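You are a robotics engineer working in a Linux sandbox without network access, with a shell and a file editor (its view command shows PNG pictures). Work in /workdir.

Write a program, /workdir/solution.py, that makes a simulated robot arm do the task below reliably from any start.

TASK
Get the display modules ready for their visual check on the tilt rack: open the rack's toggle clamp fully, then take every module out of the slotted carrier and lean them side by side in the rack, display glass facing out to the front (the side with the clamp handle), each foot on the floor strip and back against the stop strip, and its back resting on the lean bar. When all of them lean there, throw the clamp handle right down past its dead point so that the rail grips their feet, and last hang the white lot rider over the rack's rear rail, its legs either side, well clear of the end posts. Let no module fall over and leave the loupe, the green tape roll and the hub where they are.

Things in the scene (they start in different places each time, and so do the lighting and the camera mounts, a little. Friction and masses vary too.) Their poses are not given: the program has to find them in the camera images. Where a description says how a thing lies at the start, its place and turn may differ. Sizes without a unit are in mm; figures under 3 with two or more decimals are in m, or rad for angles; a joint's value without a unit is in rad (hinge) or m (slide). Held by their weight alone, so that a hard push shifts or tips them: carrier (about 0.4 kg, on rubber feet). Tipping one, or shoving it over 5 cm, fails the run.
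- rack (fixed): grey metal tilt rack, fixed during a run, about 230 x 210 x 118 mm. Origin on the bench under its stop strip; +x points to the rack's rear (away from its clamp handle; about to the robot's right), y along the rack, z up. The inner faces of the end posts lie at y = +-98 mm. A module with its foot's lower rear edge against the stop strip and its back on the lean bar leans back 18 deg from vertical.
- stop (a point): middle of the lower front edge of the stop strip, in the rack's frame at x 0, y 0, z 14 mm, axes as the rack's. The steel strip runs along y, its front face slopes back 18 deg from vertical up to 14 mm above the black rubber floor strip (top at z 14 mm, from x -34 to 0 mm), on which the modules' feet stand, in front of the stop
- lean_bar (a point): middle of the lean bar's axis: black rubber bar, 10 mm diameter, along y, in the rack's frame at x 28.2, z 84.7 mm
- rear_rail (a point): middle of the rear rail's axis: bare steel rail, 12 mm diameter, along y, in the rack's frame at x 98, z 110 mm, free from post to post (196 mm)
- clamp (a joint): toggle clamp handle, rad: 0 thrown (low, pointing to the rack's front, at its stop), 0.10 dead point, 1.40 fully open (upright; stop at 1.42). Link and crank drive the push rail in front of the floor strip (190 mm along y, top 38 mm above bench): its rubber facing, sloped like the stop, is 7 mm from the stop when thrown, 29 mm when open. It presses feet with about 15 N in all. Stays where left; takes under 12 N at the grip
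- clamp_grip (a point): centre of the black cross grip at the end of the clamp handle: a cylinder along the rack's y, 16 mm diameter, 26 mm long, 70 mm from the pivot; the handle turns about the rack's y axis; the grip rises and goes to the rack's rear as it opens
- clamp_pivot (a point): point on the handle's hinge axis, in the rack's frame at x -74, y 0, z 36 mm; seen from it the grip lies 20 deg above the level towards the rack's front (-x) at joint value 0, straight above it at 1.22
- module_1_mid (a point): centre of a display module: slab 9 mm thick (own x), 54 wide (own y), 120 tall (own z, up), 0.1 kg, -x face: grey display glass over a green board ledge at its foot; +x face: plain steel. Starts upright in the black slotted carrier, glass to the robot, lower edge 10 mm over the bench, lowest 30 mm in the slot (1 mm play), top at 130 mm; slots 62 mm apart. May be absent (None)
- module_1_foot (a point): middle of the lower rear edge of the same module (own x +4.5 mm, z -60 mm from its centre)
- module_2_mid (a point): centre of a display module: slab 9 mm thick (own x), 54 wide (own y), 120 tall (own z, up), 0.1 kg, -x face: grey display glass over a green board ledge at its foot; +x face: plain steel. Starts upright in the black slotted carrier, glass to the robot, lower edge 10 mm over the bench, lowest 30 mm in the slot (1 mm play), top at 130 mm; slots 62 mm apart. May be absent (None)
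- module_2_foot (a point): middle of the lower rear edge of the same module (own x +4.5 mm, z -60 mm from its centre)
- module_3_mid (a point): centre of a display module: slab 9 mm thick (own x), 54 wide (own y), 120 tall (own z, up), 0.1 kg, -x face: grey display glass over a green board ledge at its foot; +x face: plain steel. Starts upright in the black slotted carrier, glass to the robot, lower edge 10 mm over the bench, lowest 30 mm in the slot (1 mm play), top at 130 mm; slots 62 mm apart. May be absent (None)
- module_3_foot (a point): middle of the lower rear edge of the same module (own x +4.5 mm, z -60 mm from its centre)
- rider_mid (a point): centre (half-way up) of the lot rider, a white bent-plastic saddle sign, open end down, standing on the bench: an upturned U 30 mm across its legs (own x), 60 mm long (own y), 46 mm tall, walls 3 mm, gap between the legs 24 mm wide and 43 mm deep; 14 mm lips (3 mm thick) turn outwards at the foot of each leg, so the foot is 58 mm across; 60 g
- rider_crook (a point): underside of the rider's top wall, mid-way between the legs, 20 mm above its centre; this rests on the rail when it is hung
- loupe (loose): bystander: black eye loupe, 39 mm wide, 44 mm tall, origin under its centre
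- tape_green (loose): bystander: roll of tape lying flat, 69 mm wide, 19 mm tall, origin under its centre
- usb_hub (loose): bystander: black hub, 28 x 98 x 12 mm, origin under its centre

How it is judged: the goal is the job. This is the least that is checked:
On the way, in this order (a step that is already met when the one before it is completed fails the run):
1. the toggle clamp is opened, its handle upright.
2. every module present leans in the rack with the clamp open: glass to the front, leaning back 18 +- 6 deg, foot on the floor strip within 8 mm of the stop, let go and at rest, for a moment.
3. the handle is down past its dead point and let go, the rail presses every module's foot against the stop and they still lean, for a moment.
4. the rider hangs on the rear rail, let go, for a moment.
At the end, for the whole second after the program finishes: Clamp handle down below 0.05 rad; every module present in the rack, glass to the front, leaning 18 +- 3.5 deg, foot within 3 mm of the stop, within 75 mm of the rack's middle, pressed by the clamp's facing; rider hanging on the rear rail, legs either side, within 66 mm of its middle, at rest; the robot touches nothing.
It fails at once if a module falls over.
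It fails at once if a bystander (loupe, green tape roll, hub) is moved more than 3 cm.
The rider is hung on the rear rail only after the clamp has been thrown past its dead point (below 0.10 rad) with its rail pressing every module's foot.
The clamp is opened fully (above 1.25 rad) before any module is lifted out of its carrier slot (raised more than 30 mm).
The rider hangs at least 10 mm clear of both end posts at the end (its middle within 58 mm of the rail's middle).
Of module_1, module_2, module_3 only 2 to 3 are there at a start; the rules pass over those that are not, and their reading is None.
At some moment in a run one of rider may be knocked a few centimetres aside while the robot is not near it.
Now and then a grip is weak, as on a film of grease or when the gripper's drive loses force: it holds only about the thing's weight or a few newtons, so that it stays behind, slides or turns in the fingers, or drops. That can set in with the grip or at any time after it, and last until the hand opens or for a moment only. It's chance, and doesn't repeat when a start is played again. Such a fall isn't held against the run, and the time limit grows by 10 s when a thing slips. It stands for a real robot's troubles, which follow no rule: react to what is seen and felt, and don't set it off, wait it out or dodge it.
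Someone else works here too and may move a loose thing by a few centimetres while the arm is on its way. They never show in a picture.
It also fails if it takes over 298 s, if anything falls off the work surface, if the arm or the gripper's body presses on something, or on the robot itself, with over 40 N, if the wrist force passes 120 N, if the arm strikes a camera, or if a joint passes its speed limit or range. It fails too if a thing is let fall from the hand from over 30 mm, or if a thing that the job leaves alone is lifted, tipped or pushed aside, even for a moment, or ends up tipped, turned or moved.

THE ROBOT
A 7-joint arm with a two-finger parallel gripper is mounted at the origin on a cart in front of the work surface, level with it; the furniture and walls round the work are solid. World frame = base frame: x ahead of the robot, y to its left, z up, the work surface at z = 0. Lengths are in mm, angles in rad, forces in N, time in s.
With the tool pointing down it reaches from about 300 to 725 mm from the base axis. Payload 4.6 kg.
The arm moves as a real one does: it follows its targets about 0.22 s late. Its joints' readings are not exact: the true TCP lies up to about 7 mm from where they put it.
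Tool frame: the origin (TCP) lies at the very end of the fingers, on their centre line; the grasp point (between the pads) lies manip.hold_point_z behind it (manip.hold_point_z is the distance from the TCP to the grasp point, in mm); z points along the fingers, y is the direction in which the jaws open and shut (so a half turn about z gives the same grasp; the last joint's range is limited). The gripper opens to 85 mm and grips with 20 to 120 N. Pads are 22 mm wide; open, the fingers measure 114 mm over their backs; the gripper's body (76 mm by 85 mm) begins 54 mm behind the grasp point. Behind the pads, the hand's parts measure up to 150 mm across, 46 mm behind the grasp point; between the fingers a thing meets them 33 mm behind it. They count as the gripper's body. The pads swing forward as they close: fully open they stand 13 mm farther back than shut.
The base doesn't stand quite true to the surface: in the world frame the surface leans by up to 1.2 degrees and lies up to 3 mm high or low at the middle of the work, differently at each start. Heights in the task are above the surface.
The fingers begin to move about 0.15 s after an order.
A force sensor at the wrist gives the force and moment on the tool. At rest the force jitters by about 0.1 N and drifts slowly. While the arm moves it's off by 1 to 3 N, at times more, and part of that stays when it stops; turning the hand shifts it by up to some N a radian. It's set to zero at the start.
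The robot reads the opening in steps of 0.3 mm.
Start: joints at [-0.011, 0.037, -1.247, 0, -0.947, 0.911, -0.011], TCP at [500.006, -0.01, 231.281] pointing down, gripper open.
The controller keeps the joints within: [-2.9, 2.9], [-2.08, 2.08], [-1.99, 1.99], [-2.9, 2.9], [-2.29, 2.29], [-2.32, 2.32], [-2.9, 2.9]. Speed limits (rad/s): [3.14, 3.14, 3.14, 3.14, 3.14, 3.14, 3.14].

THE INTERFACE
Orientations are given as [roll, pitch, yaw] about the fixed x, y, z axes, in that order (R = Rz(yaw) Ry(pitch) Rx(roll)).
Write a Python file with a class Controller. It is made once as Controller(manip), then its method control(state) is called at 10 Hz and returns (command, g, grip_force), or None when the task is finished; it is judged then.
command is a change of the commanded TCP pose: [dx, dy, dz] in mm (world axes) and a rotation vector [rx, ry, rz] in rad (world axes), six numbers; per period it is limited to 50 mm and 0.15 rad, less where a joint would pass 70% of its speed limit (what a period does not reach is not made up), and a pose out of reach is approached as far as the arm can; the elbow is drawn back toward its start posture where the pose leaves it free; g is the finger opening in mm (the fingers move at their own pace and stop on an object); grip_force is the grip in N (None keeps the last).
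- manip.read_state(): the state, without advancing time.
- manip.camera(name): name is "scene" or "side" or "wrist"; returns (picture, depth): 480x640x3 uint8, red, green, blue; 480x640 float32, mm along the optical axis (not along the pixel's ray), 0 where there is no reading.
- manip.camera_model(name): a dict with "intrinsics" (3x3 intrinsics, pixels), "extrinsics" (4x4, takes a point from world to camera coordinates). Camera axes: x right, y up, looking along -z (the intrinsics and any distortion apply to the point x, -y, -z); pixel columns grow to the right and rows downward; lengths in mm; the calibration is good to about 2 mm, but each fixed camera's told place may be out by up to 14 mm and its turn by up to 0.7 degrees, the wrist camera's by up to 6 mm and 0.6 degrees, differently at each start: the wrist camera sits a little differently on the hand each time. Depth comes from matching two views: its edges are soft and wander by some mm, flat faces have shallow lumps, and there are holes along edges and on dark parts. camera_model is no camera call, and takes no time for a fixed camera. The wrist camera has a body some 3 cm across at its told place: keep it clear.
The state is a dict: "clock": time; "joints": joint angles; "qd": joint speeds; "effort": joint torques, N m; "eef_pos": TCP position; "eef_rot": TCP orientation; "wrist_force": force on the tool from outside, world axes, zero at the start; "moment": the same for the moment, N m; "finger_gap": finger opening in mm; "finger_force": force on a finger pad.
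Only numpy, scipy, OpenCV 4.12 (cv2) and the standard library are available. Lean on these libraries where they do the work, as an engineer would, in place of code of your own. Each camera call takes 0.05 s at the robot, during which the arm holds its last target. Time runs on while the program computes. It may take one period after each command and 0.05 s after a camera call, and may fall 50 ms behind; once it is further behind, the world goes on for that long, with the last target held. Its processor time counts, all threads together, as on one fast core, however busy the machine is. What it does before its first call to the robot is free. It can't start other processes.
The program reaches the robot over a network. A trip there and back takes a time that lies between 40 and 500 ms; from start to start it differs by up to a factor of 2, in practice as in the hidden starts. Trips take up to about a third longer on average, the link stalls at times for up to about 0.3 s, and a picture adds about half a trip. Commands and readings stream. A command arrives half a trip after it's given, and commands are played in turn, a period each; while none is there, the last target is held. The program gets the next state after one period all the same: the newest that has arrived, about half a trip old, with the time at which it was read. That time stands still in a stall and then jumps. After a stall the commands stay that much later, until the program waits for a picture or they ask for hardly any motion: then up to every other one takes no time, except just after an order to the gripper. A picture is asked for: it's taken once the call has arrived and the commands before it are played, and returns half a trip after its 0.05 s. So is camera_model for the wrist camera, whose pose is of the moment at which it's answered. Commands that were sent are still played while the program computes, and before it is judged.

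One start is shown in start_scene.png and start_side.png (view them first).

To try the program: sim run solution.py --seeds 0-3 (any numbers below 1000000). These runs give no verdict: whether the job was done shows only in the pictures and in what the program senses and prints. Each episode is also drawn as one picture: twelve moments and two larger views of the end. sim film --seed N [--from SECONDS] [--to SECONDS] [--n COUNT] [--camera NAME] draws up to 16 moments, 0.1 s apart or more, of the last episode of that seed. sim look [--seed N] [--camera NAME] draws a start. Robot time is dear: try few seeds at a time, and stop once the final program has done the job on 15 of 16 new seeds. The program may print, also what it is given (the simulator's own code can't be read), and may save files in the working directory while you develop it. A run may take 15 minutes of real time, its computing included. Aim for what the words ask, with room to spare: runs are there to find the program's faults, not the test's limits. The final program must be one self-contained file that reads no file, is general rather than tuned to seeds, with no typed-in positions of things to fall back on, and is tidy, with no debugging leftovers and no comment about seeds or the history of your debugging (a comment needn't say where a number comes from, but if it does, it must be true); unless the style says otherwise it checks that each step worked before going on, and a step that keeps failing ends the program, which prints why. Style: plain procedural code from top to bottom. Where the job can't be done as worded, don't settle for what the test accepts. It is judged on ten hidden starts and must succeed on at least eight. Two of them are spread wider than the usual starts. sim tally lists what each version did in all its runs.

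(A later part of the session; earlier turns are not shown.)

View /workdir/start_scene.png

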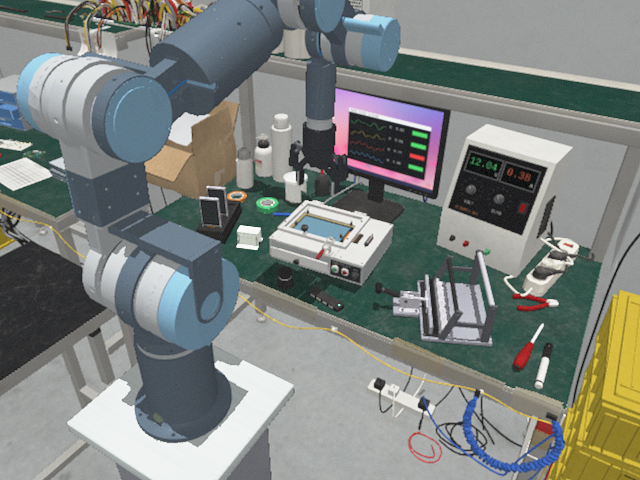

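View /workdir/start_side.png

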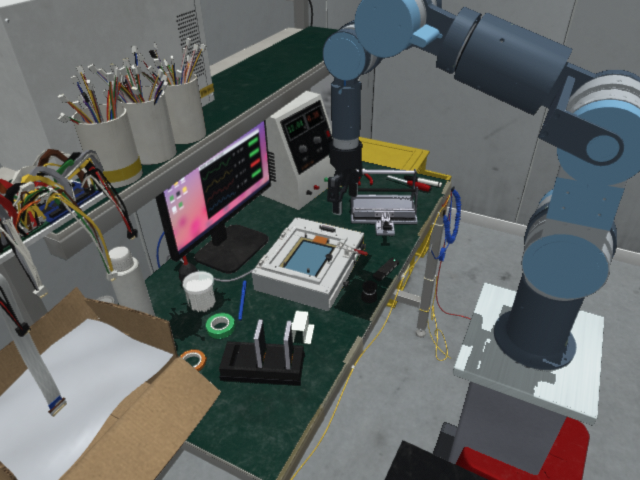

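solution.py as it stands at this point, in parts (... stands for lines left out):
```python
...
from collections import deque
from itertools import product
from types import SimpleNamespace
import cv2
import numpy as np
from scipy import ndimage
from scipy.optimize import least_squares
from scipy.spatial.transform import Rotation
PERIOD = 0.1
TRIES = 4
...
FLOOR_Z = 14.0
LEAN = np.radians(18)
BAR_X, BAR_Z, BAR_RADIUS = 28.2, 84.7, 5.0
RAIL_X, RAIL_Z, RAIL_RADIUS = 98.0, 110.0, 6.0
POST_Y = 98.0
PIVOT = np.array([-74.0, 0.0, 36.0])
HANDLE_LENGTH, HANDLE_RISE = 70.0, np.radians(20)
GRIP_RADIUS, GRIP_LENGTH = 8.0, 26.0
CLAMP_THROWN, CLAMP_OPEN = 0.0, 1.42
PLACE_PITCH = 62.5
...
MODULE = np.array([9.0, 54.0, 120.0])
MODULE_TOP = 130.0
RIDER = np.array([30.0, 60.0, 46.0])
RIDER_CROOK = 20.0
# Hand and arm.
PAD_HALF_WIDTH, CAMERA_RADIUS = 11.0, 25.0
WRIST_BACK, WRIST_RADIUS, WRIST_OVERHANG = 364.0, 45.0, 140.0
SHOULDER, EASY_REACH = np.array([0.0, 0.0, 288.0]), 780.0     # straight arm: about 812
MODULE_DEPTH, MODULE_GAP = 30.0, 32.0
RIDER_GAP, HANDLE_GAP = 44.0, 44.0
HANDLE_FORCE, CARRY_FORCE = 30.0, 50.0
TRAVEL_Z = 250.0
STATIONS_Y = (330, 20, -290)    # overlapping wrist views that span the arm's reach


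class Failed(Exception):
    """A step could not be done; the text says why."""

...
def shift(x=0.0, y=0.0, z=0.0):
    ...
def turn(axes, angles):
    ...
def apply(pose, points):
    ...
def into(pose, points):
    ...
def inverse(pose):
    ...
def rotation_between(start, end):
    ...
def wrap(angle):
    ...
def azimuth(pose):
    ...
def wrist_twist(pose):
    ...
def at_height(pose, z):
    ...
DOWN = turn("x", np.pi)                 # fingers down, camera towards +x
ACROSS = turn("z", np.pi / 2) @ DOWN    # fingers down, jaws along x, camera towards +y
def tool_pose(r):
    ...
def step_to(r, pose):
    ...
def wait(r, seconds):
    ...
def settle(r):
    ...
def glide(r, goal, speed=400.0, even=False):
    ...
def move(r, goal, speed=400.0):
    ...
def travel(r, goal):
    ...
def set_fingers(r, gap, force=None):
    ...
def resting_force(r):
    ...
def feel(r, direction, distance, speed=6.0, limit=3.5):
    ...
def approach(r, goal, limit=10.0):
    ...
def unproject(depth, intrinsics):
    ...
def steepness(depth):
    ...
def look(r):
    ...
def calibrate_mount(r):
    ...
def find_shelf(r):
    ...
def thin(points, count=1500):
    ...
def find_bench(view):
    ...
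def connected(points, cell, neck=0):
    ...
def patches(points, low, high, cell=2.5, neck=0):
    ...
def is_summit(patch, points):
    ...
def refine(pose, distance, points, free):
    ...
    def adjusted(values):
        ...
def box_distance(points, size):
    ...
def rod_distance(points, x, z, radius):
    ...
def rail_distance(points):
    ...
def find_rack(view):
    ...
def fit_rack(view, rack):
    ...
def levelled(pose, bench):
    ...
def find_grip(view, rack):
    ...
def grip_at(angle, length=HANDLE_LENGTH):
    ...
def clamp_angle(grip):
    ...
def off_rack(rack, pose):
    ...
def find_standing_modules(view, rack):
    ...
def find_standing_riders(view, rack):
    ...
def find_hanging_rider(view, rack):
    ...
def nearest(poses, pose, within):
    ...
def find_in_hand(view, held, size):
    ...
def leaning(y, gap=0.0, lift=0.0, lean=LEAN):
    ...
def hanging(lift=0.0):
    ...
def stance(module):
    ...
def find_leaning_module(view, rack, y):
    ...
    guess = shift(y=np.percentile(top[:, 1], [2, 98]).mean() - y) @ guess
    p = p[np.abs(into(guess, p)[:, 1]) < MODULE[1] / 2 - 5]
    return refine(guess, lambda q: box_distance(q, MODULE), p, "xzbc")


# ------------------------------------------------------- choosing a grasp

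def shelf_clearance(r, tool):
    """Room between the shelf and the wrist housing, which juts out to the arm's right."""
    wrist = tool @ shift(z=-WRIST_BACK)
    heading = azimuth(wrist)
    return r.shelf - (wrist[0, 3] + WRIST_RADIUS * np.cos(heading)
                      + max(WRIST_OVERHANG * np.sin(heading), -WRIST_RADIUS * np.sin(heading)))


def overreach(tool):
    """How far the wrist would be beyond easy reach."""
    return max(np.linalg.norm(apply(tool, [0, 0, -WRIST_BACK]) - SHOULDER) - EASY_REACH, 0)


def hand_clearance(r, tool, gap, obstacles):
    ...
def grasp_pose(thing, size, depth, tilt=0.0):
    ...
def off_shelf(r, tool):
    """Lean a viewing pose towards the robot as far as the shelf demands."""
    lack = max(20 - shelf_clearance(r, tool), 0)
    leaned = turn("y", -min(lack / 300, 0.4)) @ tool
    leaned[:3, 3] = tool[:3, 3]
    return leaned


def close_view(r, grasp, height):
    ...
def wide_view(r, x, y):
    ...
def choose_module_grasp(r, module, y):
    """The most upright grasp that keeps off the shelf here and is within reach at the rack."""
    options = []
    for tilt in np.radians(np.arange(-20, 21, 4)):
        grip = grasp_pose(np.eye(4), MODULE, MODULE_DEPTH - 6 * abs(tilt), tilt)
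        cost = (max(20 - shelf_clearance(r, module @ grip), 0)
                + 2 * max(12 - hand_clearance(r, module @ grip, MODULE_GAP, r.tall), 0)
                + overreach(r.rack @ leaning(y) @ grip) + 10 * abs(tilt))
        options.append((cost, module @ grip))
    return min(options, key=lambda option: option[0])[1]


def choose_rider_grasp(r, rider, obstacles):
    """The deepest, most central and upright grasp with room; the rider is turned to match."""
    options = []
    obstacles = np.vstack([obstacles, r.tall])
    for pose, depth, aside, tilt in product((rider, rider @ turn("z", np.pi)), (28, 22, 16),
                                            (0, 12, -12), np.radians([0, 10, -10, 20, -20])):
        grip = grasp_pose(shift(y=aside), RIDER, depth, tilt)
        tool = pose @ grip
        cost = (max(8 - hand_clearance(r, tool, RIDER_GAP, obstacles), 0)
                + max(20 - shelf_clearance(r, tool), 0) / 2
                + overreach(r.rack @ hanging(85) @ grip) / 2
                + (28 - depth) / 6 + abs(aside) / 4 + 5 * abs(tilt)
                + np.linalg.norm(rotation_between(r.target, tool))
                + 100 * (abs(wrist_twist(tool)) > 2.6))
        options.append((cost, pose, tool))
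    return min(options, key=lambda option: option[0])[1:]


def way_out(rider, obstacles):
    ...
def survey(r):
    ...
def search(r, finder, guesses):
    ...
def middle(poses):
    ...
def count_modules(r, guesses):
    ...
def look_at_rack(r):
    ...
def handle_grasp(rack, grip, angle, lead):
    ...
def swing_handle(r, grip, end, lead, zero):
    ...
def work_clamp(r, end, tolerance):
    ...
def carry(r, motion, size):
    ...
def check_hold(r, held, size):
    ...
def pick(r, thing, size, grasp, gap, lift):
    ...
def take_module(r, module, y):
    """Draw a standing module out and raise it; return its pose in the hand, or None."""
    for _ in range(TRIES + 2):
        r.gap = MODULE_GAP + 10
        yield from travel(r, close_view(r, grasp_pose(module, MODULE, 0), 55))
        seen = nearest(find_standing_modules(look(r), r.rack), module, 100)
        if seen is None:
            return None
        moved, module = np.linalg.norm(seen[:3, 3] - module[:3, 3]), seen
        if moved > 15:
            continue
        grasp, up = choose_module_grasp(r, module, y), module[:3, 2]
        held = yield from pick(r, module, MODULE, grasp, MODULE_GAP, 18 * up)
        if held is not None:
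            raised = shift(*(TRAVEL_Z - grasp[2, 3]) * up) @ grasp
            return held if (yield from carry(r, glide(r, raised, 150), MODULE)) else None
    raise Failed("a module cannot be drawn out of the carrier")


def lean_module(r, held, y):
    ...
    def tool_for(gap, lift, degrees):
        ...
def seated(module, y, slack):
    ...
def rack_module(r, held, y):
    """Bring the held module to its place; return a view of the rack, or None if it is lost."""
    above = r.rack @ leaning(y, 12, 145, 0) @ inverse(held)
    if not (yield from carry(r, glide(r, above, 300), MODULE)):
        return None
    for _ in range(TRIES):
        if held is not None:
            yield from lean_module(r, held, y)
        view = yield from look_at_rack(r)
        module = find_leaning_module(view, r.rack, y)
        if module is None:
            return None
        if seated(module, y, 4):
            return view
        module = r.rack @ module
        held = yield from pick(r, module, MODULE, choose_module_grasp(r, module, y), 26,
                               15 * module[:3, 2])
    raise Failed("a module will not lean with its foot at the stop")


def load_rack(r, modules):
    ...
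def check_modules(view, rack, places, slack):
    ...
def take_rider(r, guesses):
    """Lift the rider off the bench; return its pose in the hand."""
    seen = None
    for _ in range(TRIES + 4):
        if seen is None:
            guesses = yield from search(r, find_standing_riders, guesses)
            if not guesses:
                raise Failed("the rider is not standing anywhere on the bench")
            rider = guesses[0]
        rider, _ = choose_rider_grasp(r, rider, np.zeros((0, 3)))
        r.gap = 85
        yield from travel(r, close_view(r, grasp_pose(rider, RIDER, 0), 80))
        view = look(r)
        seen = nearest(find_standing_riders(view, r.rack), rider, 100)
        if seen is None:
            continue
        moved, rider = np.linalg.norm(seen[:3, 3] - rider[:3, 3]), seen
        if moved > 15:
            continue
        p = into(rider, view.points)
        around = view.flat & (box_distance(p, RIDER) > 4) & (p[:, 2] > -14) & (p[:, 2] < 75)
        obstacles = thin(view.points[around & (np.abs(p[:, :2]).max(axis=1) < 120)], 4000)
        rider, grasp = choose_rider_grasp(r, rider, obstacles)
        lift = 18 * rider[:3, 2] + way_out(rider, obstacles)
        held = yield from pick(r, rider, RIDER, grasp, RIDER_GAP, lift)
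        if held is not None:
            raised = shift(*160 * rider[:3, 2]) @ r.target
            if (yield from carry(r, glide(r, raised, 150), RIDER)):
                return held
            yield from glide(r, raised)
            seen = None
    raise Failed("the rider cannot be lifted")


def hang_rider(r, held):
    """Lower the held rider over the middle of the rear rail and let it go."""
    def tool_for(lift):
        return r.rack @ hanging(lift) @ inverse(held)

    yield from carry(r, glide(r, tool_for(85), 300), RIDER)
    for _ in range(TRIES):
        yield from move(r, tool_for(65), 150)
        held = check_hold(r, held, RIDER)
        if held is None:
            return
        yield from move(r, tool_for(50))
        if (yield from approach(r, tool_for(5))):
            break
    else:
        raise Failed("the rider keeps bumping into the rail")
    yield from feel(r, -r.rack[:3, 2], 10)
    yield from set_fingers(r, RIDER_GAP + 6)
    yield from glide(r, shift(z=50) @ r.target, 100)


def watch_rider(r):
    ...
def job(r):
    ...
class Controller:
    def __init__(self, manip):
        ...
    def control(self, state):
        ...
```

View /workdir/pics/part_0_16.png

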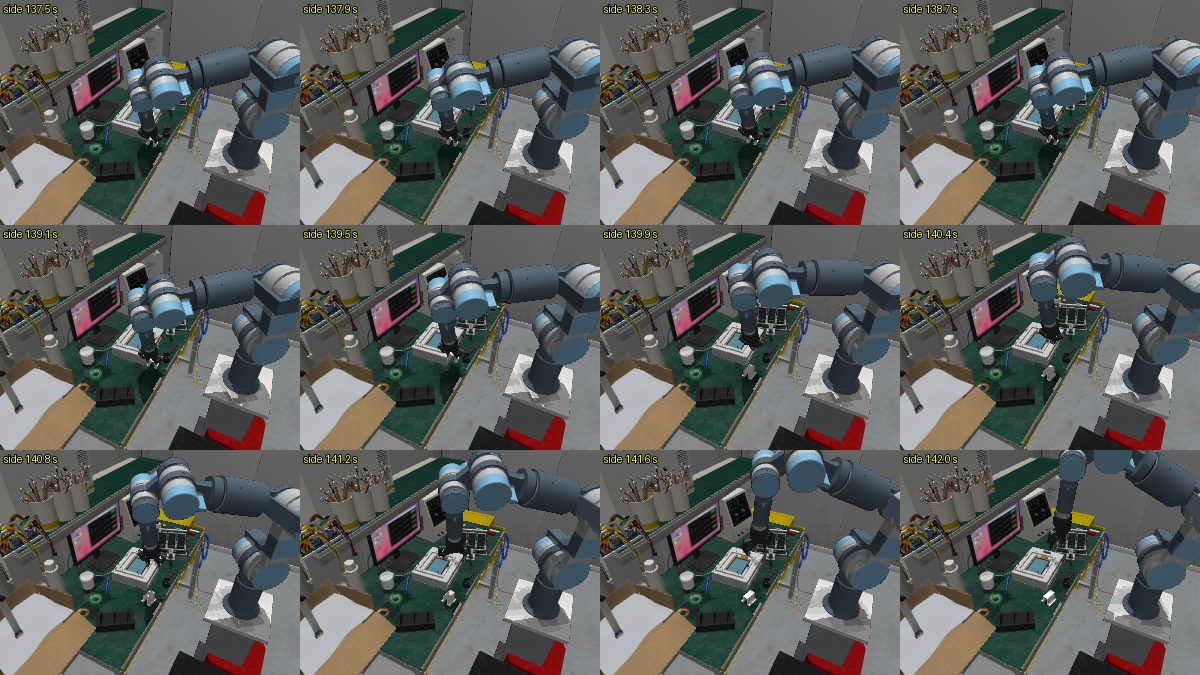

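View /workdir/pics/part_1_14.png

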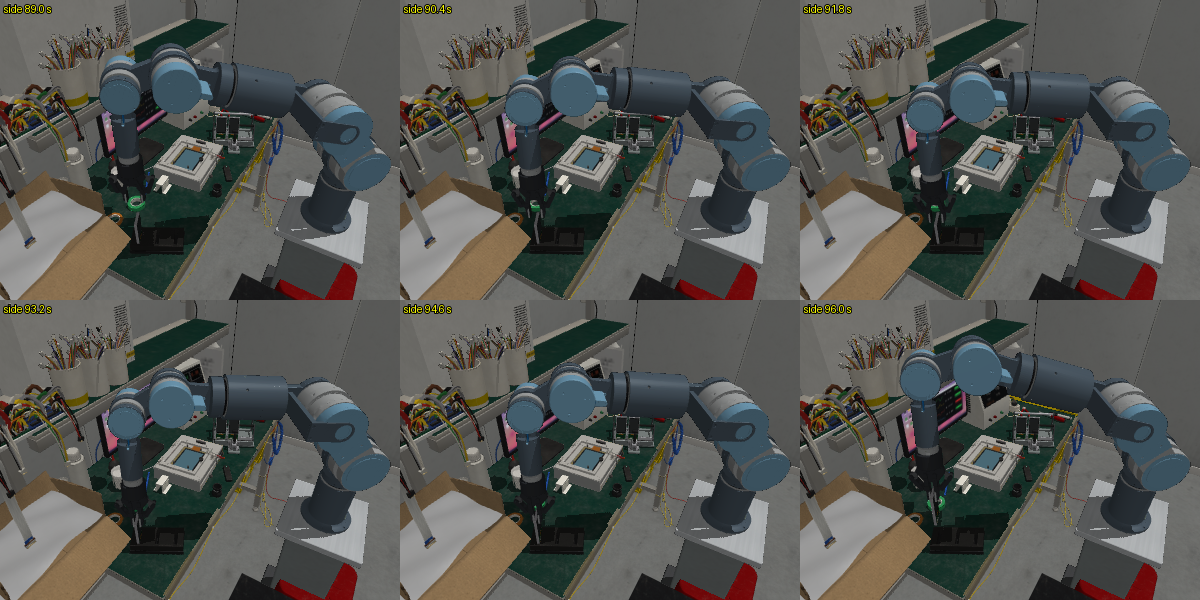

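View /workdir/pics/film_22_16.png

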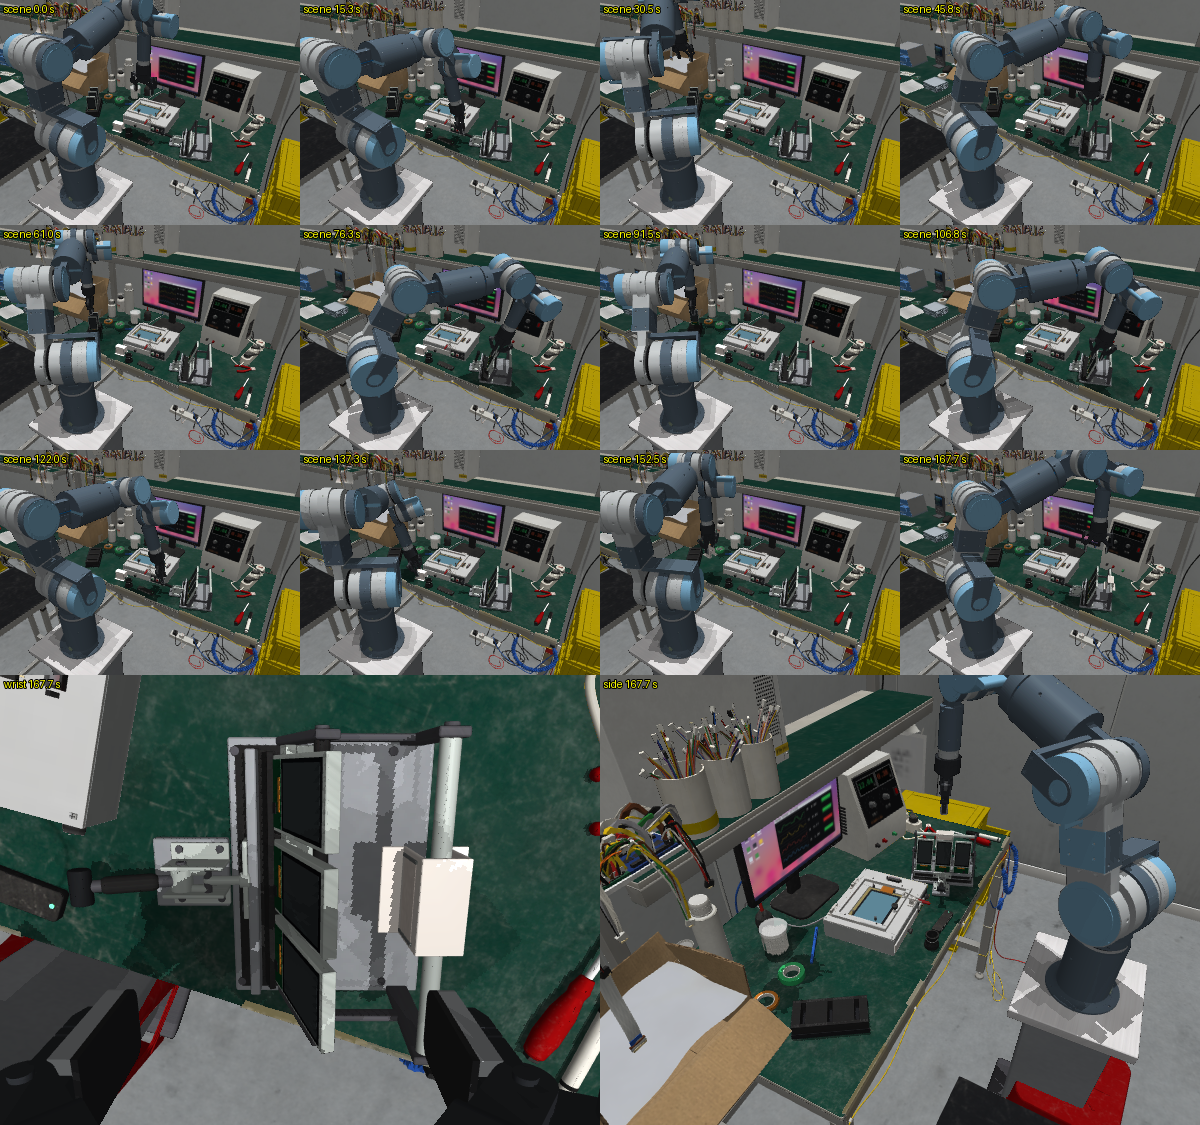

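```bash
cd /workdir; python3 - <<'E'
s=open('solution.py').read()
def rep(a,b):
    global s
    assert s.count(a)==1,a
    s=s.replace(a,b)
rep('''        cost = (max(20 - shelf_clearance(r, module @ grip), 0)
                + 2 * max(12 - hand_clearance(r, module @ grip, MODULE_GAP, r.tall), 0)
                + overreach(r.rack @ leaning(y) @ grip) + 10 * abs(tilt))
        options.append((cost, module @ grip))
''','''        here, there = module @ grip, r.rack @ leaning(y) @ grip
        cost = (shelf_lack(r, here) + shelf_lack(r, there) + overreach(there) + 10 * abs(tilt)
                + 2 * max(12 - hand_clearance(r, here, MODULE_GAP, r.tall), 0))
        options.append((cost, here))
''')
rep('''        tool = pose @ grip
''','''        here, there = pose @ grip, r.rack @ hanging(85) @ grip
''')
rep('''hand_clearance(r, tool, RIDER_GAP, obstacles), 0)
                + max(20 - shelf_clearance(r, tool), 0) / 2
                + overreach(r.rack @ hanging(85) @ grip) / 2
''','''hand_clearance(r, here, RIDER_GAP, obstacles), 0)
                + (shelf_lack(r, here) + shelf_lack(r, there) + overreach(there)) / 2
''')
rep('''rotation_between(r.target, tool))
                + 100 * (abs(wrist_twist(tool)) > 2.6))
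        options.append((cost, pose, tool))''','''rotation_between(r.target, here))
                + 100 * (abs(wrist_twist(here)) > 2.6))
        options.append((cost, pose, here))''')
i=s.index("def shelf_clearance");j=s.index("def overreach")
s=s[:i]+'''def shelf_lack(r, tool):
    """How far the wrist housing, which juts out to the right, eats into the shelf's margin."""
    wrist = tool @ shift(z=-WRIST_BACK)
    sine, cosine = np.sin(azimuth(wrist)), np.cos(azimuth(wrist))
    front = wrist[0, 3] + WRIST_RADIUS * cosine + max(WRIST_OVERHANG * sine, -WRIST_RADIUS * sine)
    return max(front + SHELF_MARGIN - r.shelf, 0)


'''+s[j:]
rep('''    lack = max(20 - shelf_clearance(r, tool), 0)
    leaned = turn("y", -min(lack / 300, 0.4)) @ tool''','''    leaned = turn("y", -min(shelf_lack(r, tool) / 300, 0.4)) @ tool''')
rep("TRAVEL_Z = 250.0","TRAVEL_Z, SHELF_MARGIN = 250.0, 20.0")
rep("glide(r, above, 300)","glide(r, above)")
rep("glide(r, tool_for(85), 300)","glide(r, tool_for(85))")
s=s.replace("glide(r, raised, 150)","glide(r, raised, 200)")
open('solution.py','w').write(s)
E
cat solution.py
```

```text
"""Lean the display modules in the tilt rack, clamp them and hang the lot rider.

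Poses are 4x4 matrices, lengths mm, angles rad, forces N. Every function that
takes robot time is a generator that yields one command per control period.
"""
from collections import deque
from itertools import product
from types import SimpleNamespace

import cv2
import numpy as np
from scipy import ndimage
from scipy.optimize import least_squares
from scipy.spatial.transform import Rotation

PERIOD = 0.1
TRIES = 4

# Rack, in its own frame.
FLOOR_Z = 14.0
LEAN = np.radians(18)
BAR_X, BAR_Z, BAR_RADIUS = 28.2, 84.7, 5.0
RAIL_X, RAIL_Z, RAIL_RADIUS = 98.0, 110.0, 6.0
POST_Y = 98.0
PIVOT = np.array([-74.0, 0.0, 36.0])
HANDLE_LENGTH, HANDLE_RISE = 70.0, np.radians(20)
GRIP_RADIUS, GRIP_LENGTH = 8.0, 26.0
CLAMP_THROWN, CLAMP_OPEN = 0.0, 1.42
PLACE_PITCH = 62.5

# Things that are carried, in their own frames.
MODULE = np.array([9.0, 54.0, 120.0])
MODULE_TOP = 130.0
RIDER = np.array([30.0, 60.0, 46.0])
RIDER_CROOK = 20.0

# Hand and arm.
PAD_HALF_WIDTH, CAMERA_RADIUS = 11.0, 25.0
WRIST_BACK, WRIST_RADIUS, WRIST_OVERHANG = 364.0, 45.0, 140.0
SHOULDER, EASY_REACH = np.array([0.0, 0.0, 288.0]), 780.0     # straight arm: about 812
MODULE_DEPTH, MODULE_GAP = 30.0, 32.0
RIDER_GAP, HANDLE_GAP = 44.0, 44.0
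HANDLE_FORCE, CARRY_FORCE = 30.0, 50.0
TRAVEL_Z, SHELF_MARGIN = 250.0, 20.0
STATIONS_Y = (330, 20, -290)    # overlapping wrist views that span the arm's reach


class Failed(Exception):
    """A step could not be done; the text says why."""


# ---------------------------------------------------------------- geometry

def shift(x=0.0, y=0.0, z=0.0):
    pose = np.eye(4)
    pose[:3, 3] = x, y, z
    return pose


def turn(axes, angles):
    pose = np.eye(4)
    pose[:3, :3] = Rotation.from_euler(axes, angles).as_matrix()
    return pose


def apply(pose, points):
    return np.asarray(points, float) @ pose[:3, :3].T + pose[:3, 3]


def into(pose, points):
    """Express points in the frame of a pose."""
    return (np.asarray(points, float) - pose[:3, 3]) @ pose[:3, :3]


def inverse(pose):
    return np.linalg.inv(pose)


def rotation_between(start, end):
    return Rotation.from_matrix(end[:3, :3] @ start[:3, :3].T).as_rotvec()


def wrap(angle):
    return (angle + np.pi) % (2 * np.pi) - np.pi


def azimuth(pose):
    return np.arctan2(pose[1, 3], pose[0, 3])


def wrist_twist(pose):
    """Heading of the tool relative to the arm: about the last joint's angle."""
    return wrap(np.arctan2(pose[1, 0], pose[0, 0]) - azimuth(pose))


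def at_height(pose, z):
    return shift(z=z - pose[2, 3]) @ pose


DOWN = turn("x", np.pi)                 # fingers down, camera towards +x
ACROSS = turn("z", np.pi / 2) @ DOWN    # fingers down, jaws along x, camera towards +y


# ------------------------------------------------------------------ motion

def tool_pose(r):
    return shift(*r.state["eef_pos"]) @ turn("xyz", r.state["eef_rot"])


def step_to(r, pose):
    command = np.r_[pose[:3, 3] - r.target[:3, 3], rotation_between(r.target, pose)]
    r.target = pose
    yield command


def wait(r, seconds):
    end = r.state["clock"] + seconds
    while r.state["clock"] < end - PERIOD / 2:
        yield np.zeros(6)


def settle(r):
    """Wait for the arm to stand still; tell whether it stands at its target."""
    patience = r.state["clock"] + 1.5
    while True:
        yield np.zeros(6)
        now = tool_pose(r)
        there = (np.linalg.norm(now[:3, 3] - r.target[:3, 3]) < 1.5
                 and np.linalg.norm(rotation_between(now, r.target)) < 0.006)
        still = np.abs(r.state["qd"]).max() < 0.012
        late = r.state["clock"] - patience
        if still and (there or late > 0) or late > 2:
            return there


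def glide(r, goal, speed=400.0, even=False):
    """Send a straight move, eased or at even speed, turning the way the last joint allows."""
    start = r.target
    spin = wrist_twist(goal) + azimuth(goal) - wrist_twist(start) - azimuth(start)
    tilt = rotation_between(turn("z", spin) @ start, goal)
    travel = goal[:3, 3] - start[:3, 3]
    length = np.linalg.norm(travel)
    seconds = length / speed if even else max(1.5 * length / speed, np.sqrt(length / 150))
    seconds = max(seconds, abs(spin) * 1.2, np.linalg.norm(tilt) * 4, PERIOD)
    for t in np.linspace(0, 1, int(np.ceil(seconds / PERIOD)) + 1)[1:]:
        s = t if even else t * t * (3 - 2 * t)
        pose = turn("z", s * spin) @ start
        pose[:3, :3] = Rotation.from_rotvec(s * tilt).as_matrix() @ pose[:3, :3]
        pose[:3, 3] = start[:3, 3] + s * travel
        yield from step_to(r, pose)


def move(r, goal, speed=400.0):
    """Go to a pose and stop there, making up for whatever the controller cut off."""
    for _ in range(3):
        yield from glide(r, goal, speed)
        if (yield from settle(r)):
            return
        r.target, speed = tool_pose(r), 40.0
    raise Failed(f"the arm cannot reach {goal[:3, 3].round()}")


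def travel(r, goal):
    """Go to a pose by way of the height that is clear of everything on the bench."""
    if np.linalg.norm(goal[:2, 3] - r.target[:2, 3]) > 100:
        if r.target[2, 3] < TRAVEL_Z - 60:
            yield from glide(r, at_height(r.target, TRAVEL_Z - 50))
        if goal[2, 3] < TRAVEL_Z - 60:
            yield from glide(r, at_height(goal, TRAVEL_Z - 50))
    yield from move(r, goal)


def set_fingers(r, gap, force=None):
    """Order an opening and wait until the fingers have stopped; return their gap."""
    r.gap, r.force = gap, force or r.force
    yield from wait(r, 0.5)
    for _ in range(20):
        before = r.state["finger_gap"]
        yield from wait(r, 0.2)
        if abs(r.state["finger_gap"] - before) < 0.4:
            break
    return r.state["finger_gap"]


def resting_force(r):
    return np.mean(r.forces, axis=0)


def feel(r, direction, distance, speed=6.0, limit=3.5):
    """Creep along a direction; stop where something resists and tell whether it did."""
    start, zero = r.target, resting_force(r)
    origin = r.state["eef_pos"].copy()
    sent = 0.0
    for _ in range(int(distance / speed / PERIOD) + 20):
        done = (r.state["eef_pos"] - origin) @ direction
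        if (zero - r.state["wrist_force"]) @ direction > limit:
            yield from step_to(r, shift(*direction * (done - 1)) @ start)
            yield from wait(r, 0.7)
            return True
        if done > distance - 0.6:
            break
        sent = min(sent + speed * PERIOD, distance, done + 0.5 * speed + 0.5)
        yield from step_to(r, shift(*direction * sent) @ start)
    return False


def approach(r, goal, limit=10.0):
    """Move slowly and straight in among things; on a bump back out and return False."""
    start, zero = r.target, resting_force(r)
    for motion in (glide(r, goal, 25.0, even=True), settle(r)):
        for command in motion:
            yield command
            if np.linalg.norm(r.state["wrist_force"] - zero) > limit:
                yield from glide(r, start, 100.0, even=True)
                yield from settle(r)
                return False
    return True


# ----------------------------------------------------------------- cameras

def unproject(depth, intrinsics):
    rows, columns = np.indices(depth.shape, np.float32)
    return np.dstack([(columns - intrinsics[0, 2]) / intrinsics[0, 0] * depth,
                      (intrinsics[1, 2] - rows) / intrinsics[1, 1] * depth, -depth])


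def steepness(depth):
    """Depth change round each pixel over its depth: large on the smear at an edge."""
    spread = cv2.morphologyEx(depth, cv2.MORPH_GRADIENT, np.ones((3, 3), np.uint8))
    return np.where(depth > 0, spread / np.maximum(depth, 1), 1)


def look(r):
    """Take a wrist picture with the arm at rest: world points, colours and flatness."""
    picture, depth = r.manip.camera("wrist")
    r.state = r.manip.read_state()
    tool = tool_pose(r)
    steep = steepness(depth)
    keep = steep < 0.03
    points = apply(tool @ r.mount, unproject(depth, r.intrinsics)[keep])
    return SimpleNamespace(points=points, colours=picture[keep].astype(float),
                           flat=steep[keep] < 0.012, tool=tool)


def calibrate_mount(r):
    """Correct the wrist camera's told place from where it sees the shut fingertips."""
    yield from set_fingers(r, 0)
    model = r.manip.camera_model("wrist")
    r.intrinsics = model["intrinsics"]
    r.mount = inverse(tool_pose(r)) @ inverse(model["extrinsics"])
    errors = []
    for _ in range(3):
        view = look(r)
        yield np.zeros(6)
        p = into(view.tool, view.points)
        p = p[(np.abs(p[:, 0] - PAD_HALF_WIDTH) < 14) & (np.abs(p[:, 1]) < 30)
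              & (np.abs(p[:, 2] + 15) < 30)]
        if len(p) < 300:
            continue
        tip = np.percentile(p[:, 2], 99)
        pads = p[(p[:, 2] < tip - 8) & (p[:, 2] > tip - 28)]
        middle = np.percentile(pads[:, 1], [2, 98]).mean()
        side = np.median(pads[np.abs(pads[:, 1] - middle) < 5, 0])
        errors.append([side - PAD_HALF_WIDTH, middle, tip + 4])
    if not errors:
        raise Failed("the wrist camera does not see the fingertips")
    r.mount = shift(*-np.median(errors, axis=0)) @ r.mount


def find_shelf(r):
    """The x of the nearest furniture at the height of the wrist, by the fixed cameras."""
    edges = []
    for name in ("scene", "side"):
        _, depth = r.manip.camera(name)
        model = r.manip.camera_model(name)
        p = apply(inverse(model["extrinsics"]),
                  unproject(depth, model["intrinsics"])[steepness(depth) < 0.03])
        p = p[(p[:, 0] > r.target[0, 3] + 120) & (np.abs(p[:, 1]) < 500)
              & (np.abs(p[:, 2] - 500) < 120)]
        if len(p) > 200:
            edges.append(np.percentile(p[:, 0], 5))
    return np.mean(edges) if edges else np.inf


# -------------------------------------------------------------- perception

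def thin(points, count=1500):
    return points[::len(points) // count + 1]


def find_bench(view):
    """A frame whose xy plane is the green bench mat in this view."""
    red, green, _ = view.colours.T
    p = thin(view.points[view.flat & (green > 1.3 * red) & (np.abs(view.points[:, 2]) < 25)])
    if len(p) < 200:
        raise Failed("the bench is not in sight")
    terms = np.c_[p[:, :2], np.ones(len(p))]
    a, b, c = least_squares(lambda k: terms @ k - p[:, 2], [0, 0, np.median(p[:, 2])],
                            loss="cauchy", x_scale=[0.002, 0.002, 1]).x
    return shift(z=c) @ turn("xy", [np.arctan(b), -np.arctan(a)])


def connected(points, cell, neck=0):
    """Label 2-D points by their patch; parts thinner than neck cells are cut off as label 0."""
    index = tuple(((points - points.min(axis=0)) / cell).astype(int).T)
    grid = np.zeros((index[0].max() + 1, index[1].max() + 1), bool)
    grid[index] = True
    if neck:
        core = ndimage.binary_opening(ndimage.binary_fill_holes(grid), np.ones((neck, neck)))
        grid &= ndimage.binary_dilation(core)
    return ndimage.label(grid, np.ones((3, 3)))[0][index]


def patches(points, low, high, cell=2.5, neck=0):
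    """Connected patches of points between two heights, each with its rectangle."""
    p = points[(points[:, 2] > low) & (points[:, 2] < high)]
    if not len(p):
        return []
    labels = connected(p[:, :2], cell, neck)
    found = []
    for label in 1 + np.flatnonzero(np.bincount(labels)[1:] > 60):
        members = p[labels == label]
        (x, y), (width, length), degrees = cv2.minAreaRect(members[:, :2].astype(np.float32))
        if width > length:
            width, length, degrees = length, width, degrees + 90
        found.append(SimpleNamespace(
            pose=shift(x, y) @ turn("z", np.radians(degrees)), width=width, length=length,
            height=np.median(members[:, 2]), points=members))
    return found


def is_summit(patch, points):
    """Whether a patch is the top of something, as against a slice through a wall."""
    p = into(patch.pose, points[np.abs(points[:, 2] - patch.height - 18) < 10])
    above = (np.abs(p[:, 0]) < patch.width / 2 + 4) & (np.abs(p[:, 1]) < patch.length / 2)
    return above.sum() < 0.1 * len(patch.points)


def refine(pose, distance, points, free):
    """Adjust some of a pose's own axes (x y z, turns a b c) so that points lie on a shape."""
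    axes = ["xyzabc".index(axis) for axis in free]

    def adjusted(values):
        change = np.zeros(6)
        change[axes] = values
        return pose @ shift(*change[:3]) @ turn("xyz", change[3:] / 50)

    points = thin(points)
    values = np.zeros(len(axes))
    for scale in (3.0, 0.8):
        values = least_squares(
            lambda v: np.r_[distance(into(adjusted(v), points)), 0.05 * v], values,
            loss="cauchy", f_scale=scale, max_nfev=25, xtol=1e-3, ftol=1e-4).x
    return adjusted(values)


def box_distance(points, size):
    excess = np.abs(points) - size / 2
    return np.linalg.norm(np.maximum(excess, 0), axis=1) + np.minimum(excess.max(axis=1), 0)


def rod_distance(points, x, z, radius):
    """Distance to a rod along y."""
    return np.hypot(points[:, 0] - x, points[:, 2] - z) - radius


def rail_distance(points):
    return rod_distance(points, RAIL_X, RAIL_Z, RAIL_RADIUS)


def find_rack(view):
    """The rack's rough pose: a rail with the lean bar beside it. None if not in view."""
    bench = find_bench(view)
    p = into(bench, view.points[view.flat])
    for rail in patches(p, RAIL_Z - 4, RAIL_Z + 12, cell=4):
        if rail.length < 150 or rail.length > 235 or rail.width > 30:
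            continue
        for heading in (0, np.pi):
            rack = rail.pose @ turn("z", heading) @ shift(-RAIL_X)
            q = into(rack, p)
            bar = q[(rod_distance(q, BAR_X, BAR_Z, BAR_RADIUS) < 6) & (np.abs(q[:, 1]) < POST_Y)]
            if len(np.unique(bar[:, 1] // 10)) > 12:
                return bench @ rack
    return None


def fit_rack(view, rack):
    """Sharpen the empty rack's pose by its rear rail and its two side frames."""
    rack = levelled(rack, find_bench(view))
    p = view.points[view.flat]
    q = into(rack, p)
    rail = (rail_distance(q) < 10) & (np.abs(q[:, 1]) < POST_Y - 12)
    if rail.sum() < 200:
        raise Failed("the rack's rear rail is not where it was seen")
    rack = refine(rack, rail_distance, p[rail], "xzc")
    q = into(rack, p)
    y = q[(np.abs(q[:, 0] - 65) < 20) & (np.abs(q[:, 2] - 65) < 12), 1]
    sides = [y[np.abs(y - side) < 35] for side in (-POST_Y, POST_Y)]
    if min(map(len, sides)) < 20:
        raise Failed("the rack's side frames are not in sight")
    return rack @ shift(y=(np.median(sides[0]) + np.median(sides[1])) / 2)


def levelled(pose, bench):
    """The same pose with its z axis square to the bench."""
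    tilt = Rotation.from_rotvec(np.cross(pose[:3, 2], bench[:3, 2])).as_matrix()
    result = pose.copy()
    result[:3, :3] = tilt @ pose[:3, :3]
    return result


def find_grip(view, rack):
    """Centre of the clamp's cross grip in the rack's frame."""
< truncated lines 415-629 >
...e rider away from whatever it stands against."""
    if not len(obstacles):
        return np.zeros(3)
    p = into(rider, obstacles)
    p = p[np.abs(p[:, :2]).max(axis=1) < RIDER[1] / 2 + 12]
    if len(p) < 10:
        return np.zeros(3)
    away = -rider[:3, :2] @ p[:, :2].mean(axis=0)
    return 4 * away / np.linalg.norm(away)


# ------------------------------------------------------------------- steps

def survey(r):
    """Sweep the bench; note the rack and tall things, and return the modules and the rider."""
    r.gap = 85
    views = []
    for y in STATIONS_Y:
        yield from travel(r, wide_view(r, 500, y))
        views.append(look(r))
    racks = [rack for rack in map(find_rack, views) if rack is not None]
    if not racks:
        raise Failed("the rack was not found")
    r.rack = racks[-1]
    p = np.vstack([view.points for view in views])
    r.tall = thin(p[(p[:, 2] > MODULE_TOP + 25) & (p[:, 2] < TRAVEL_Z + 40)])
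    modules = [module for view in views for module in find_standing_modules(view, r.rack)]
    riders = [rider for view in views for rider in find_standing_riders(view, r.rack)]
    return modules, riders


def search(r, finder, guesses):
    """Look for things round where they were last seen, then along the bench until found."""
    r.gap = 85
    stations = [(x, y) for x in (560, 440) for y in STATIONS_Y]
    if guesses:
        stations.insert(0, middle(guesses) - [20, 0])
    for x, y in stations:
        yield from travel(r, wide_view(r, x, y))
        found = finder(look(r), r.rack)
        if found:
            return found
    return []


def middle(poses):
    return np.mean([pose[:2, 3] for pose in poses], axis=0)


def count_modules(r, guesses):
    """Find the standing modules from right above them, where the fingers hide none."""
    for _ in range(2):
        modules = yield from search(r, find_standing_modules, guesses)
        if not modules or guesses and np.linalg.norm(middle(modules) - middle(guesses)) < 40:
            break
        guesses = modules
    return sorted(modules, key=lambda module: np.linalg.norm(module[:2, 3]))


def look_at_rack(r):
    r.gap = 85
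    yield from travel(r, r.rack @ shift(10, 10, TRAVEL_Z) @ ACROSS)
    return look(r)


def handle_grasp(rack, grip, angle, lead):
    """Jaws on the ends of the cross grip, the hand leaning a little the way the handle does."""
    return rack @ shift(*grip) @ turn("y", 0.35 * (angle - 0.65)) @ shift(-lead, 0, -15) @ DOWN


def swing_handle(r, grip, end, lead, zero):
    """Carry the held grip along its arc until the stop at joint value end is felt."""
    angle, length = clamp_angle(grip), np.hypot(*(grip - PIVOT)[::2])
    sense = np.sign(end - angle)
    give = grip - grip_at(angle, length)
    while (end - angle) * sense > -0.35:     # the grip rolls in the pads and so lags the hand
        force = (r.state["wrist_force"] - zero) @ r.rack[:3, :3]
        heading = np.clip(angle, CLAMP_THROWN, CLAMP_OPEN) + HANDLE_RISE
        tangent = sense * np.array([np.sin(heading), 0, np.cos(heading)])
        near_end = (end - angle) * sense < 0.1
        if -force @ tangent > (19 if near_end else 35) or np.linalg.norm(force) > 60:
            break
        if r.state["finger_gap"] < GRIP_LENGTH / 2:
            break
        give += 0.015 * (force - (force @ tangent) * tangent)
        angle += sense * (0.012 if near_end else 0.04)
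        yield from step_to(r, handle_grasp(r.rack, grip_at(angle, length) + give, angle, lead))
    yield from step_to(r, tool_pose(r))


def work_clamp(r, end, tolerance):
    """Swing the handle to one of its stops and see that it is there."""
    for attempt in range(TRIES + 1):
        r.gap = HANDLE_GAP + 20
        yield from move(r, r.rack @ shift(PIVOT[0] - 40, 0, 165) @ DOWN)
        grip = find_grip(look(r), r.rack)
        remaining = end - clamp_angle(grip)
        if abs(remaining) < tolerance:
            return
        if attempt == TRIES:
            break
        r.gap = HANDLE_GAP
        lead = 3.5 * remaining
        grasp = handle_grasp(r.rack, grip, clamp_angle(grip), lead)
        yield from move(r, shift(z=30) @ grasp)
        if (yield from approach(r, grasp)):
            zero = resting_force(r)
            if abs((yield from set_fingers(r, 0, HANDLE_FORCE)) - GRIP_LENGTH) < 5:
                yield from swing_handle(r, grip, end, lead, zero)
            yield from set_fingers(r, HANDLE_GAP)
        yield from glide(r, shift(z=60) @ r.target)
    raise Failed(f"the clamp handle stays at {clamp_angle(grip):.2f} rad, not {end:.2f}")


def carry(r, motion, size):
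    """Play a motion with a thing in hand; break off and return False if it is lost."""
    for command in motion:
        yield command
        if r.state["finger_gap"] < size[0] / 2:
            return False
    return True


def check_hold(r, held, size):
    """Where the carried thing now sits in the hand, or None if it is gone."""
    if r.state["finger_gap"] < size[0] / 2:
        return None
    return find_in_hand(look(r), held, size)


def pick(r, thing, size, grasp, gap, lift):
    """Grasp a thing and raise it a little; return its pose in the hand if it came along."""
    expected = inverse(grasp) @ thing
    depth = size[2] / 2 - into(thing, grasp[:3, 3])[2]
    clear = shift(*thing[:3, 2] * (depth + 8)) @ grasp
    r.gap = gap
    yield from glide(r, shift(z=max(min(r.target[2, 3] - clear[2, 3], 45), 0)) @ clear)
    yield from move(r, clear)
    if not (yield from approach(r, grasp)):
        return None
    if abs((yield from set_fingers(r, 0, CARRY_FORCE)) - size[0]) < 3:
        yield from carry(r, move(r, shift(*lift) @ grasp, 60), size)
        held = check_hold(r, expected, size)
        if held is not None:
            if (np.linalg.norm(held[:3, 3] - expected[:3, 3]) < 6
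                    and r.state["finger_force"] > CARRY_FORCE / 2):
                return held
            sunk = np.clip(held[2, 3] - expected[2, 3], 0, np.linalg.norm(lift))
            yield from approach(r, shift(*lift * sunk / np.linalg.norm(lift)) @ grasp)
    yield from set_fingers(r, gap)
    yield from glide(r, clear)
    return None


def take_module(r, module, y):
    """Draw a standing module out and raise it; return its pose in the hand, or None."""
    for _ in range(TRIES + 2):
        r.gap = MODULE_GAP + 10
        yield from travel(r, close_view(r, grasp_pose(module, MODULE, 0), 55))
        seen = nearest(find_standing_modules(look(r), r.rack), module, 100)
        if seen is None:
            return None
        moved, module = np.linalg.norm(seen[:3, 3] - module[:3, 3]), seen
        if moved > 15:
            continue
        grasp, up = choose_module_grasp(r, module, y), module[:3, 2]
        held = yield from pick(r, module, MODULE, grasp, MODULE_GAP, 18 * up)
        if held is not None:
            raised = shift(*(TRAVEL_Z - grasp[2, 3]) * up) @ grasp
            return held if (yield from carry(r, glide(r, raised, 200), MODULE)) else None
    raise Failed("a module cannot be drawn out of the carrier")


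def lean_module(r, held, y):
    """Stand the held module's foot against the stop at y and let it go on the lean bar."""
    def tool_for(gap, lift, degrees):
        return r.rack @ leaning(y, gap, lift, np.radians(degrees)) @ inverse(held)

    for _ in range(TRIES):
        yield from move(r, tool_for(12, 75, 0), 150)
        held = check_hold(r, held, MODULE)
        if held is None:
            return
        yield from glide(r, tool_for(12, 75, 0))
        yield from move(r, tool_for(3, 32, 9), 100)
        degrees = next((d for d in (17, 15, 13) if overreach(tool_for(0, 0, d)) < 12), 11)
        if (yield from approach(r, tool_for(5, 5, degrees))):
            break
    else:
        raise Failed("a module keeps bumping into something in the rack")
    yield from feel(r, -r.rack[:3, 2], 9)
    yield from move(r, shift(z=0.7) @ r.target)
    yield from feel(r, r.rack[:3, 0], 9, limit=3)
    yield from set_fingers(r, 28)
    yield from glide(r, r.target @ shift(z=-38) @ turn("x", np.radians(-6)), 100)


def seated(module, y, slack):
    """Whether a module, given in the rack's frame, leans at y with its foot at the stop."""
    foot, lean = stance(module)
    return (abs(foot[0]) < slack and abs(foot[1] - y) < 7 and abs(foot[2] - FLOOR_Z) < 3
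            and abs(lean - LEAN) < np.radians(3))


def rack_module(r, held, y):
    """Bring the held module to its place; return a view of the rack, or None if it is lost."""
    above = r.rack @ leaning(y, 12, 145, 0) @ inverse(held)
    if not (yield from carry(r, glide(r, above), MODULE)):
        return None
    for _ in range(TRIES):
        if held is not None:
            yield from lean_module(r, held, y)
        view = yield from look_at_rack(r)
        module = find_leaning_module(view, r.rack, y)
        if module is None:
            return None
        if seated(module, y, 4):
            return view
        module = r.rack @ module
        held = yield from pick(r, module, MODULE, choose_module_grasp(r, module, y), 26,
                               15 * module[:3, 2])
    raise Failed("a module will not lean with its foot at the stop")


def load_rack(r, modules):
    """Lean all modules side by side in the rack; return their places along it.

    The nearest module goes first and to the farthest place: the farthest module may need
    the hand tilted off the shelf, which only the nearest place leaves the reach for.
    """
    modules = yield from count_modules(r, modules)
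    if not 2 <= len(modules) <= 3:
        raise Failed(f"{len(modules)} modules were found in place of 2 or 3")
    places = PLACE_PITCH * ((len(modules) - 1) / 2 - np.arange(len(modules)))
    for y in places:
        for _ in range(TRIES):
            held = yield from take_module(r, modules[0], y)
            view = None if held is None else (yield from rack_module(r, held, y))
            if view is not None:
                break
            yield from glide(r, at_height(r.target, TRAVEL_Z))
            expected = len(modules)
            modules = yield from count_modules(r, modules)
            if len(modules) < expected:
                raise Failed("a module has slipped from the fingers and fallen")
        else:
            raise Failed("a module keeps slipping from the fingers")
        modules.pop(0)
    check_modules(view, r.rack, places, 6)
    return places


def check_modules(view, rack, places, slack):
    for y in places:
        module = find_leaning_module(view, rack, y)
        if module is None or not seated(module, y, slack):
            raise Failed(f"the module at y = {y:.0f} mm in the rack is not seated")


def take_rider(r, guesses):
    """Lift the rider off the bench; return its pose in the hand."""
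    seen = None
    for _ in range(TRIES + 4):
        if seen is None:
            guesses = yield from search(r, find_standing_riders, guesses)
            if not guesses:
                raise Failed("the rider is not standing anywhere on the bench")
            rider = guesses[0]
        rider, _ = choose_rider_grasp(r, rider, np.zeros((0, 3)))
        r.gap = 85
        yield from travel(r, close_view(r, grasp_pose(rider, RIDER, 0), 80))
        view = look(r)
        seen = nearest(find_standing_riders(view, r.rack), rider, 100)
        if seen is None:
            continue
        moved, rider = np.linalg.norm(seen[:3, 3] - rider[:3, 3]), seen
        if moved > 15:
            continue
        p = into(rider, view.points)
        around = view.flat & (box_distance(p, RIDER) > 4) & (p[:, 2] > -14) & (p[:, 2] < 75)
        obstacles = thin(view.points[around & (np.abs(p[:, :2]).max(axis=1) < 120)], 4000)
        rider, grasp = choose_rider_grasp(r, rider, obstacles)
        lift = 18 * rider[:3, 2] + way_out(rider, obstacles)
        held = yield from pick(r, rider, RIDER, grasp, RIDER_GAP, lift)
        if held is not None:
            raised = shift(*160 * rider[:3, 2]) @ r.target
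            if (yield from carry(r, glide(r, raised, 200), RIDER)):
                return held
            yield from glide(r, raised)
            seen = None
    raise Failed("the rider cannot be lifted")


def hang_rider(r, held):
    """Lower the held rider over the middle of the rear rail and let it go."""
    def tool_for(lift):
        return r.rack @ hanging(lift) @ inverse(held)

    yield from carry(r, glide(r, tool_for(85)), RIDER)
    for _ in range(TRIES):
        yield from move(r, tool_for(65), 150)
        held = check_hold(r, held, RIDER)
        if held is None:
            return
        yield from move(r, tool_for(50))
        if (yield from approach(r, tool_for(5))):
            break
    else:
        raise Failed("the rider keeps bumping into the rail")
    yield from feel(r, -r.rack[:3, 2], 10)
    yield from set_fingers(r, RIDER_GAP + 6)
    yield from glide(r, shift(z=50) @ r.target, 100)


def watch_rider(r):
    """Whether the rider hangs on the rail, clear of the posts, and has come to rest."""
    before = find_hanging_rider((yield from look_at_rack(r)), r.rack)
    for _ in range(8):
        yield from wait(r, 0.7)
        now = find_hanging_rider(look(r), r.rack)
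        if now is None and before is None:
            return False
        if now is not None and before is not None and np.linalg.norm(now - before) < 1.5:
            if abs(now[1]) > POST_Y - RIDER[1] / 2 - 15:
                raise Failed("the rider hangs too near an end post")
            return True
        before = now
    raise Failed("the rider does not come to rest on the rail")


def job(r):
    r.shelf = find_shelf(r)
    yield from calibrate_mount(r)
    modules, riders = yield from survey(r)
    r.rack = fit_rack((yield from look_at_rack(r)), r.rack)

    yield from work_clamp(r, CLAMP_OPEN, 0.08)
    places = yield from load_rack(r, modules)
    yield from work_clamp(r, CLAMP_THROWN, 0.05)
    check_modules((yield from look_at_rack(r)), r.rack, places, 3.5)

    for _ in range(TRIES):
        held = yield from take_rider(r, riders)
        yield from hang_rider(r, held)
        if (yield from watch_rider(r)):
            break
    else:
        raise Failed("the rider does not stay on the rail")
    check_modules(look(r), r.rack, places, 3.5)


class Controller:
    def __init__(self, manip):
        self.robot = SimpleNamespace(manip=manip, state=None, target=None, gap=85.0,
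                                     force=CARRY_FORCE, forces=deque(maxlen=2))
        self.steps = job(self.robot)

    def control(self, state):
        r = self.robot
        r.state = state
        r.forces.append(state["wrist_force"])
        if r.target is None:
            r.target = tool_pose(r)
        try:
            return next(self.steps), r.gap, r.force
        except StopIteration:
            print("Job done.")
        except Failed as reason:
            print(f"Stopped: {reason}.")
        return None
```

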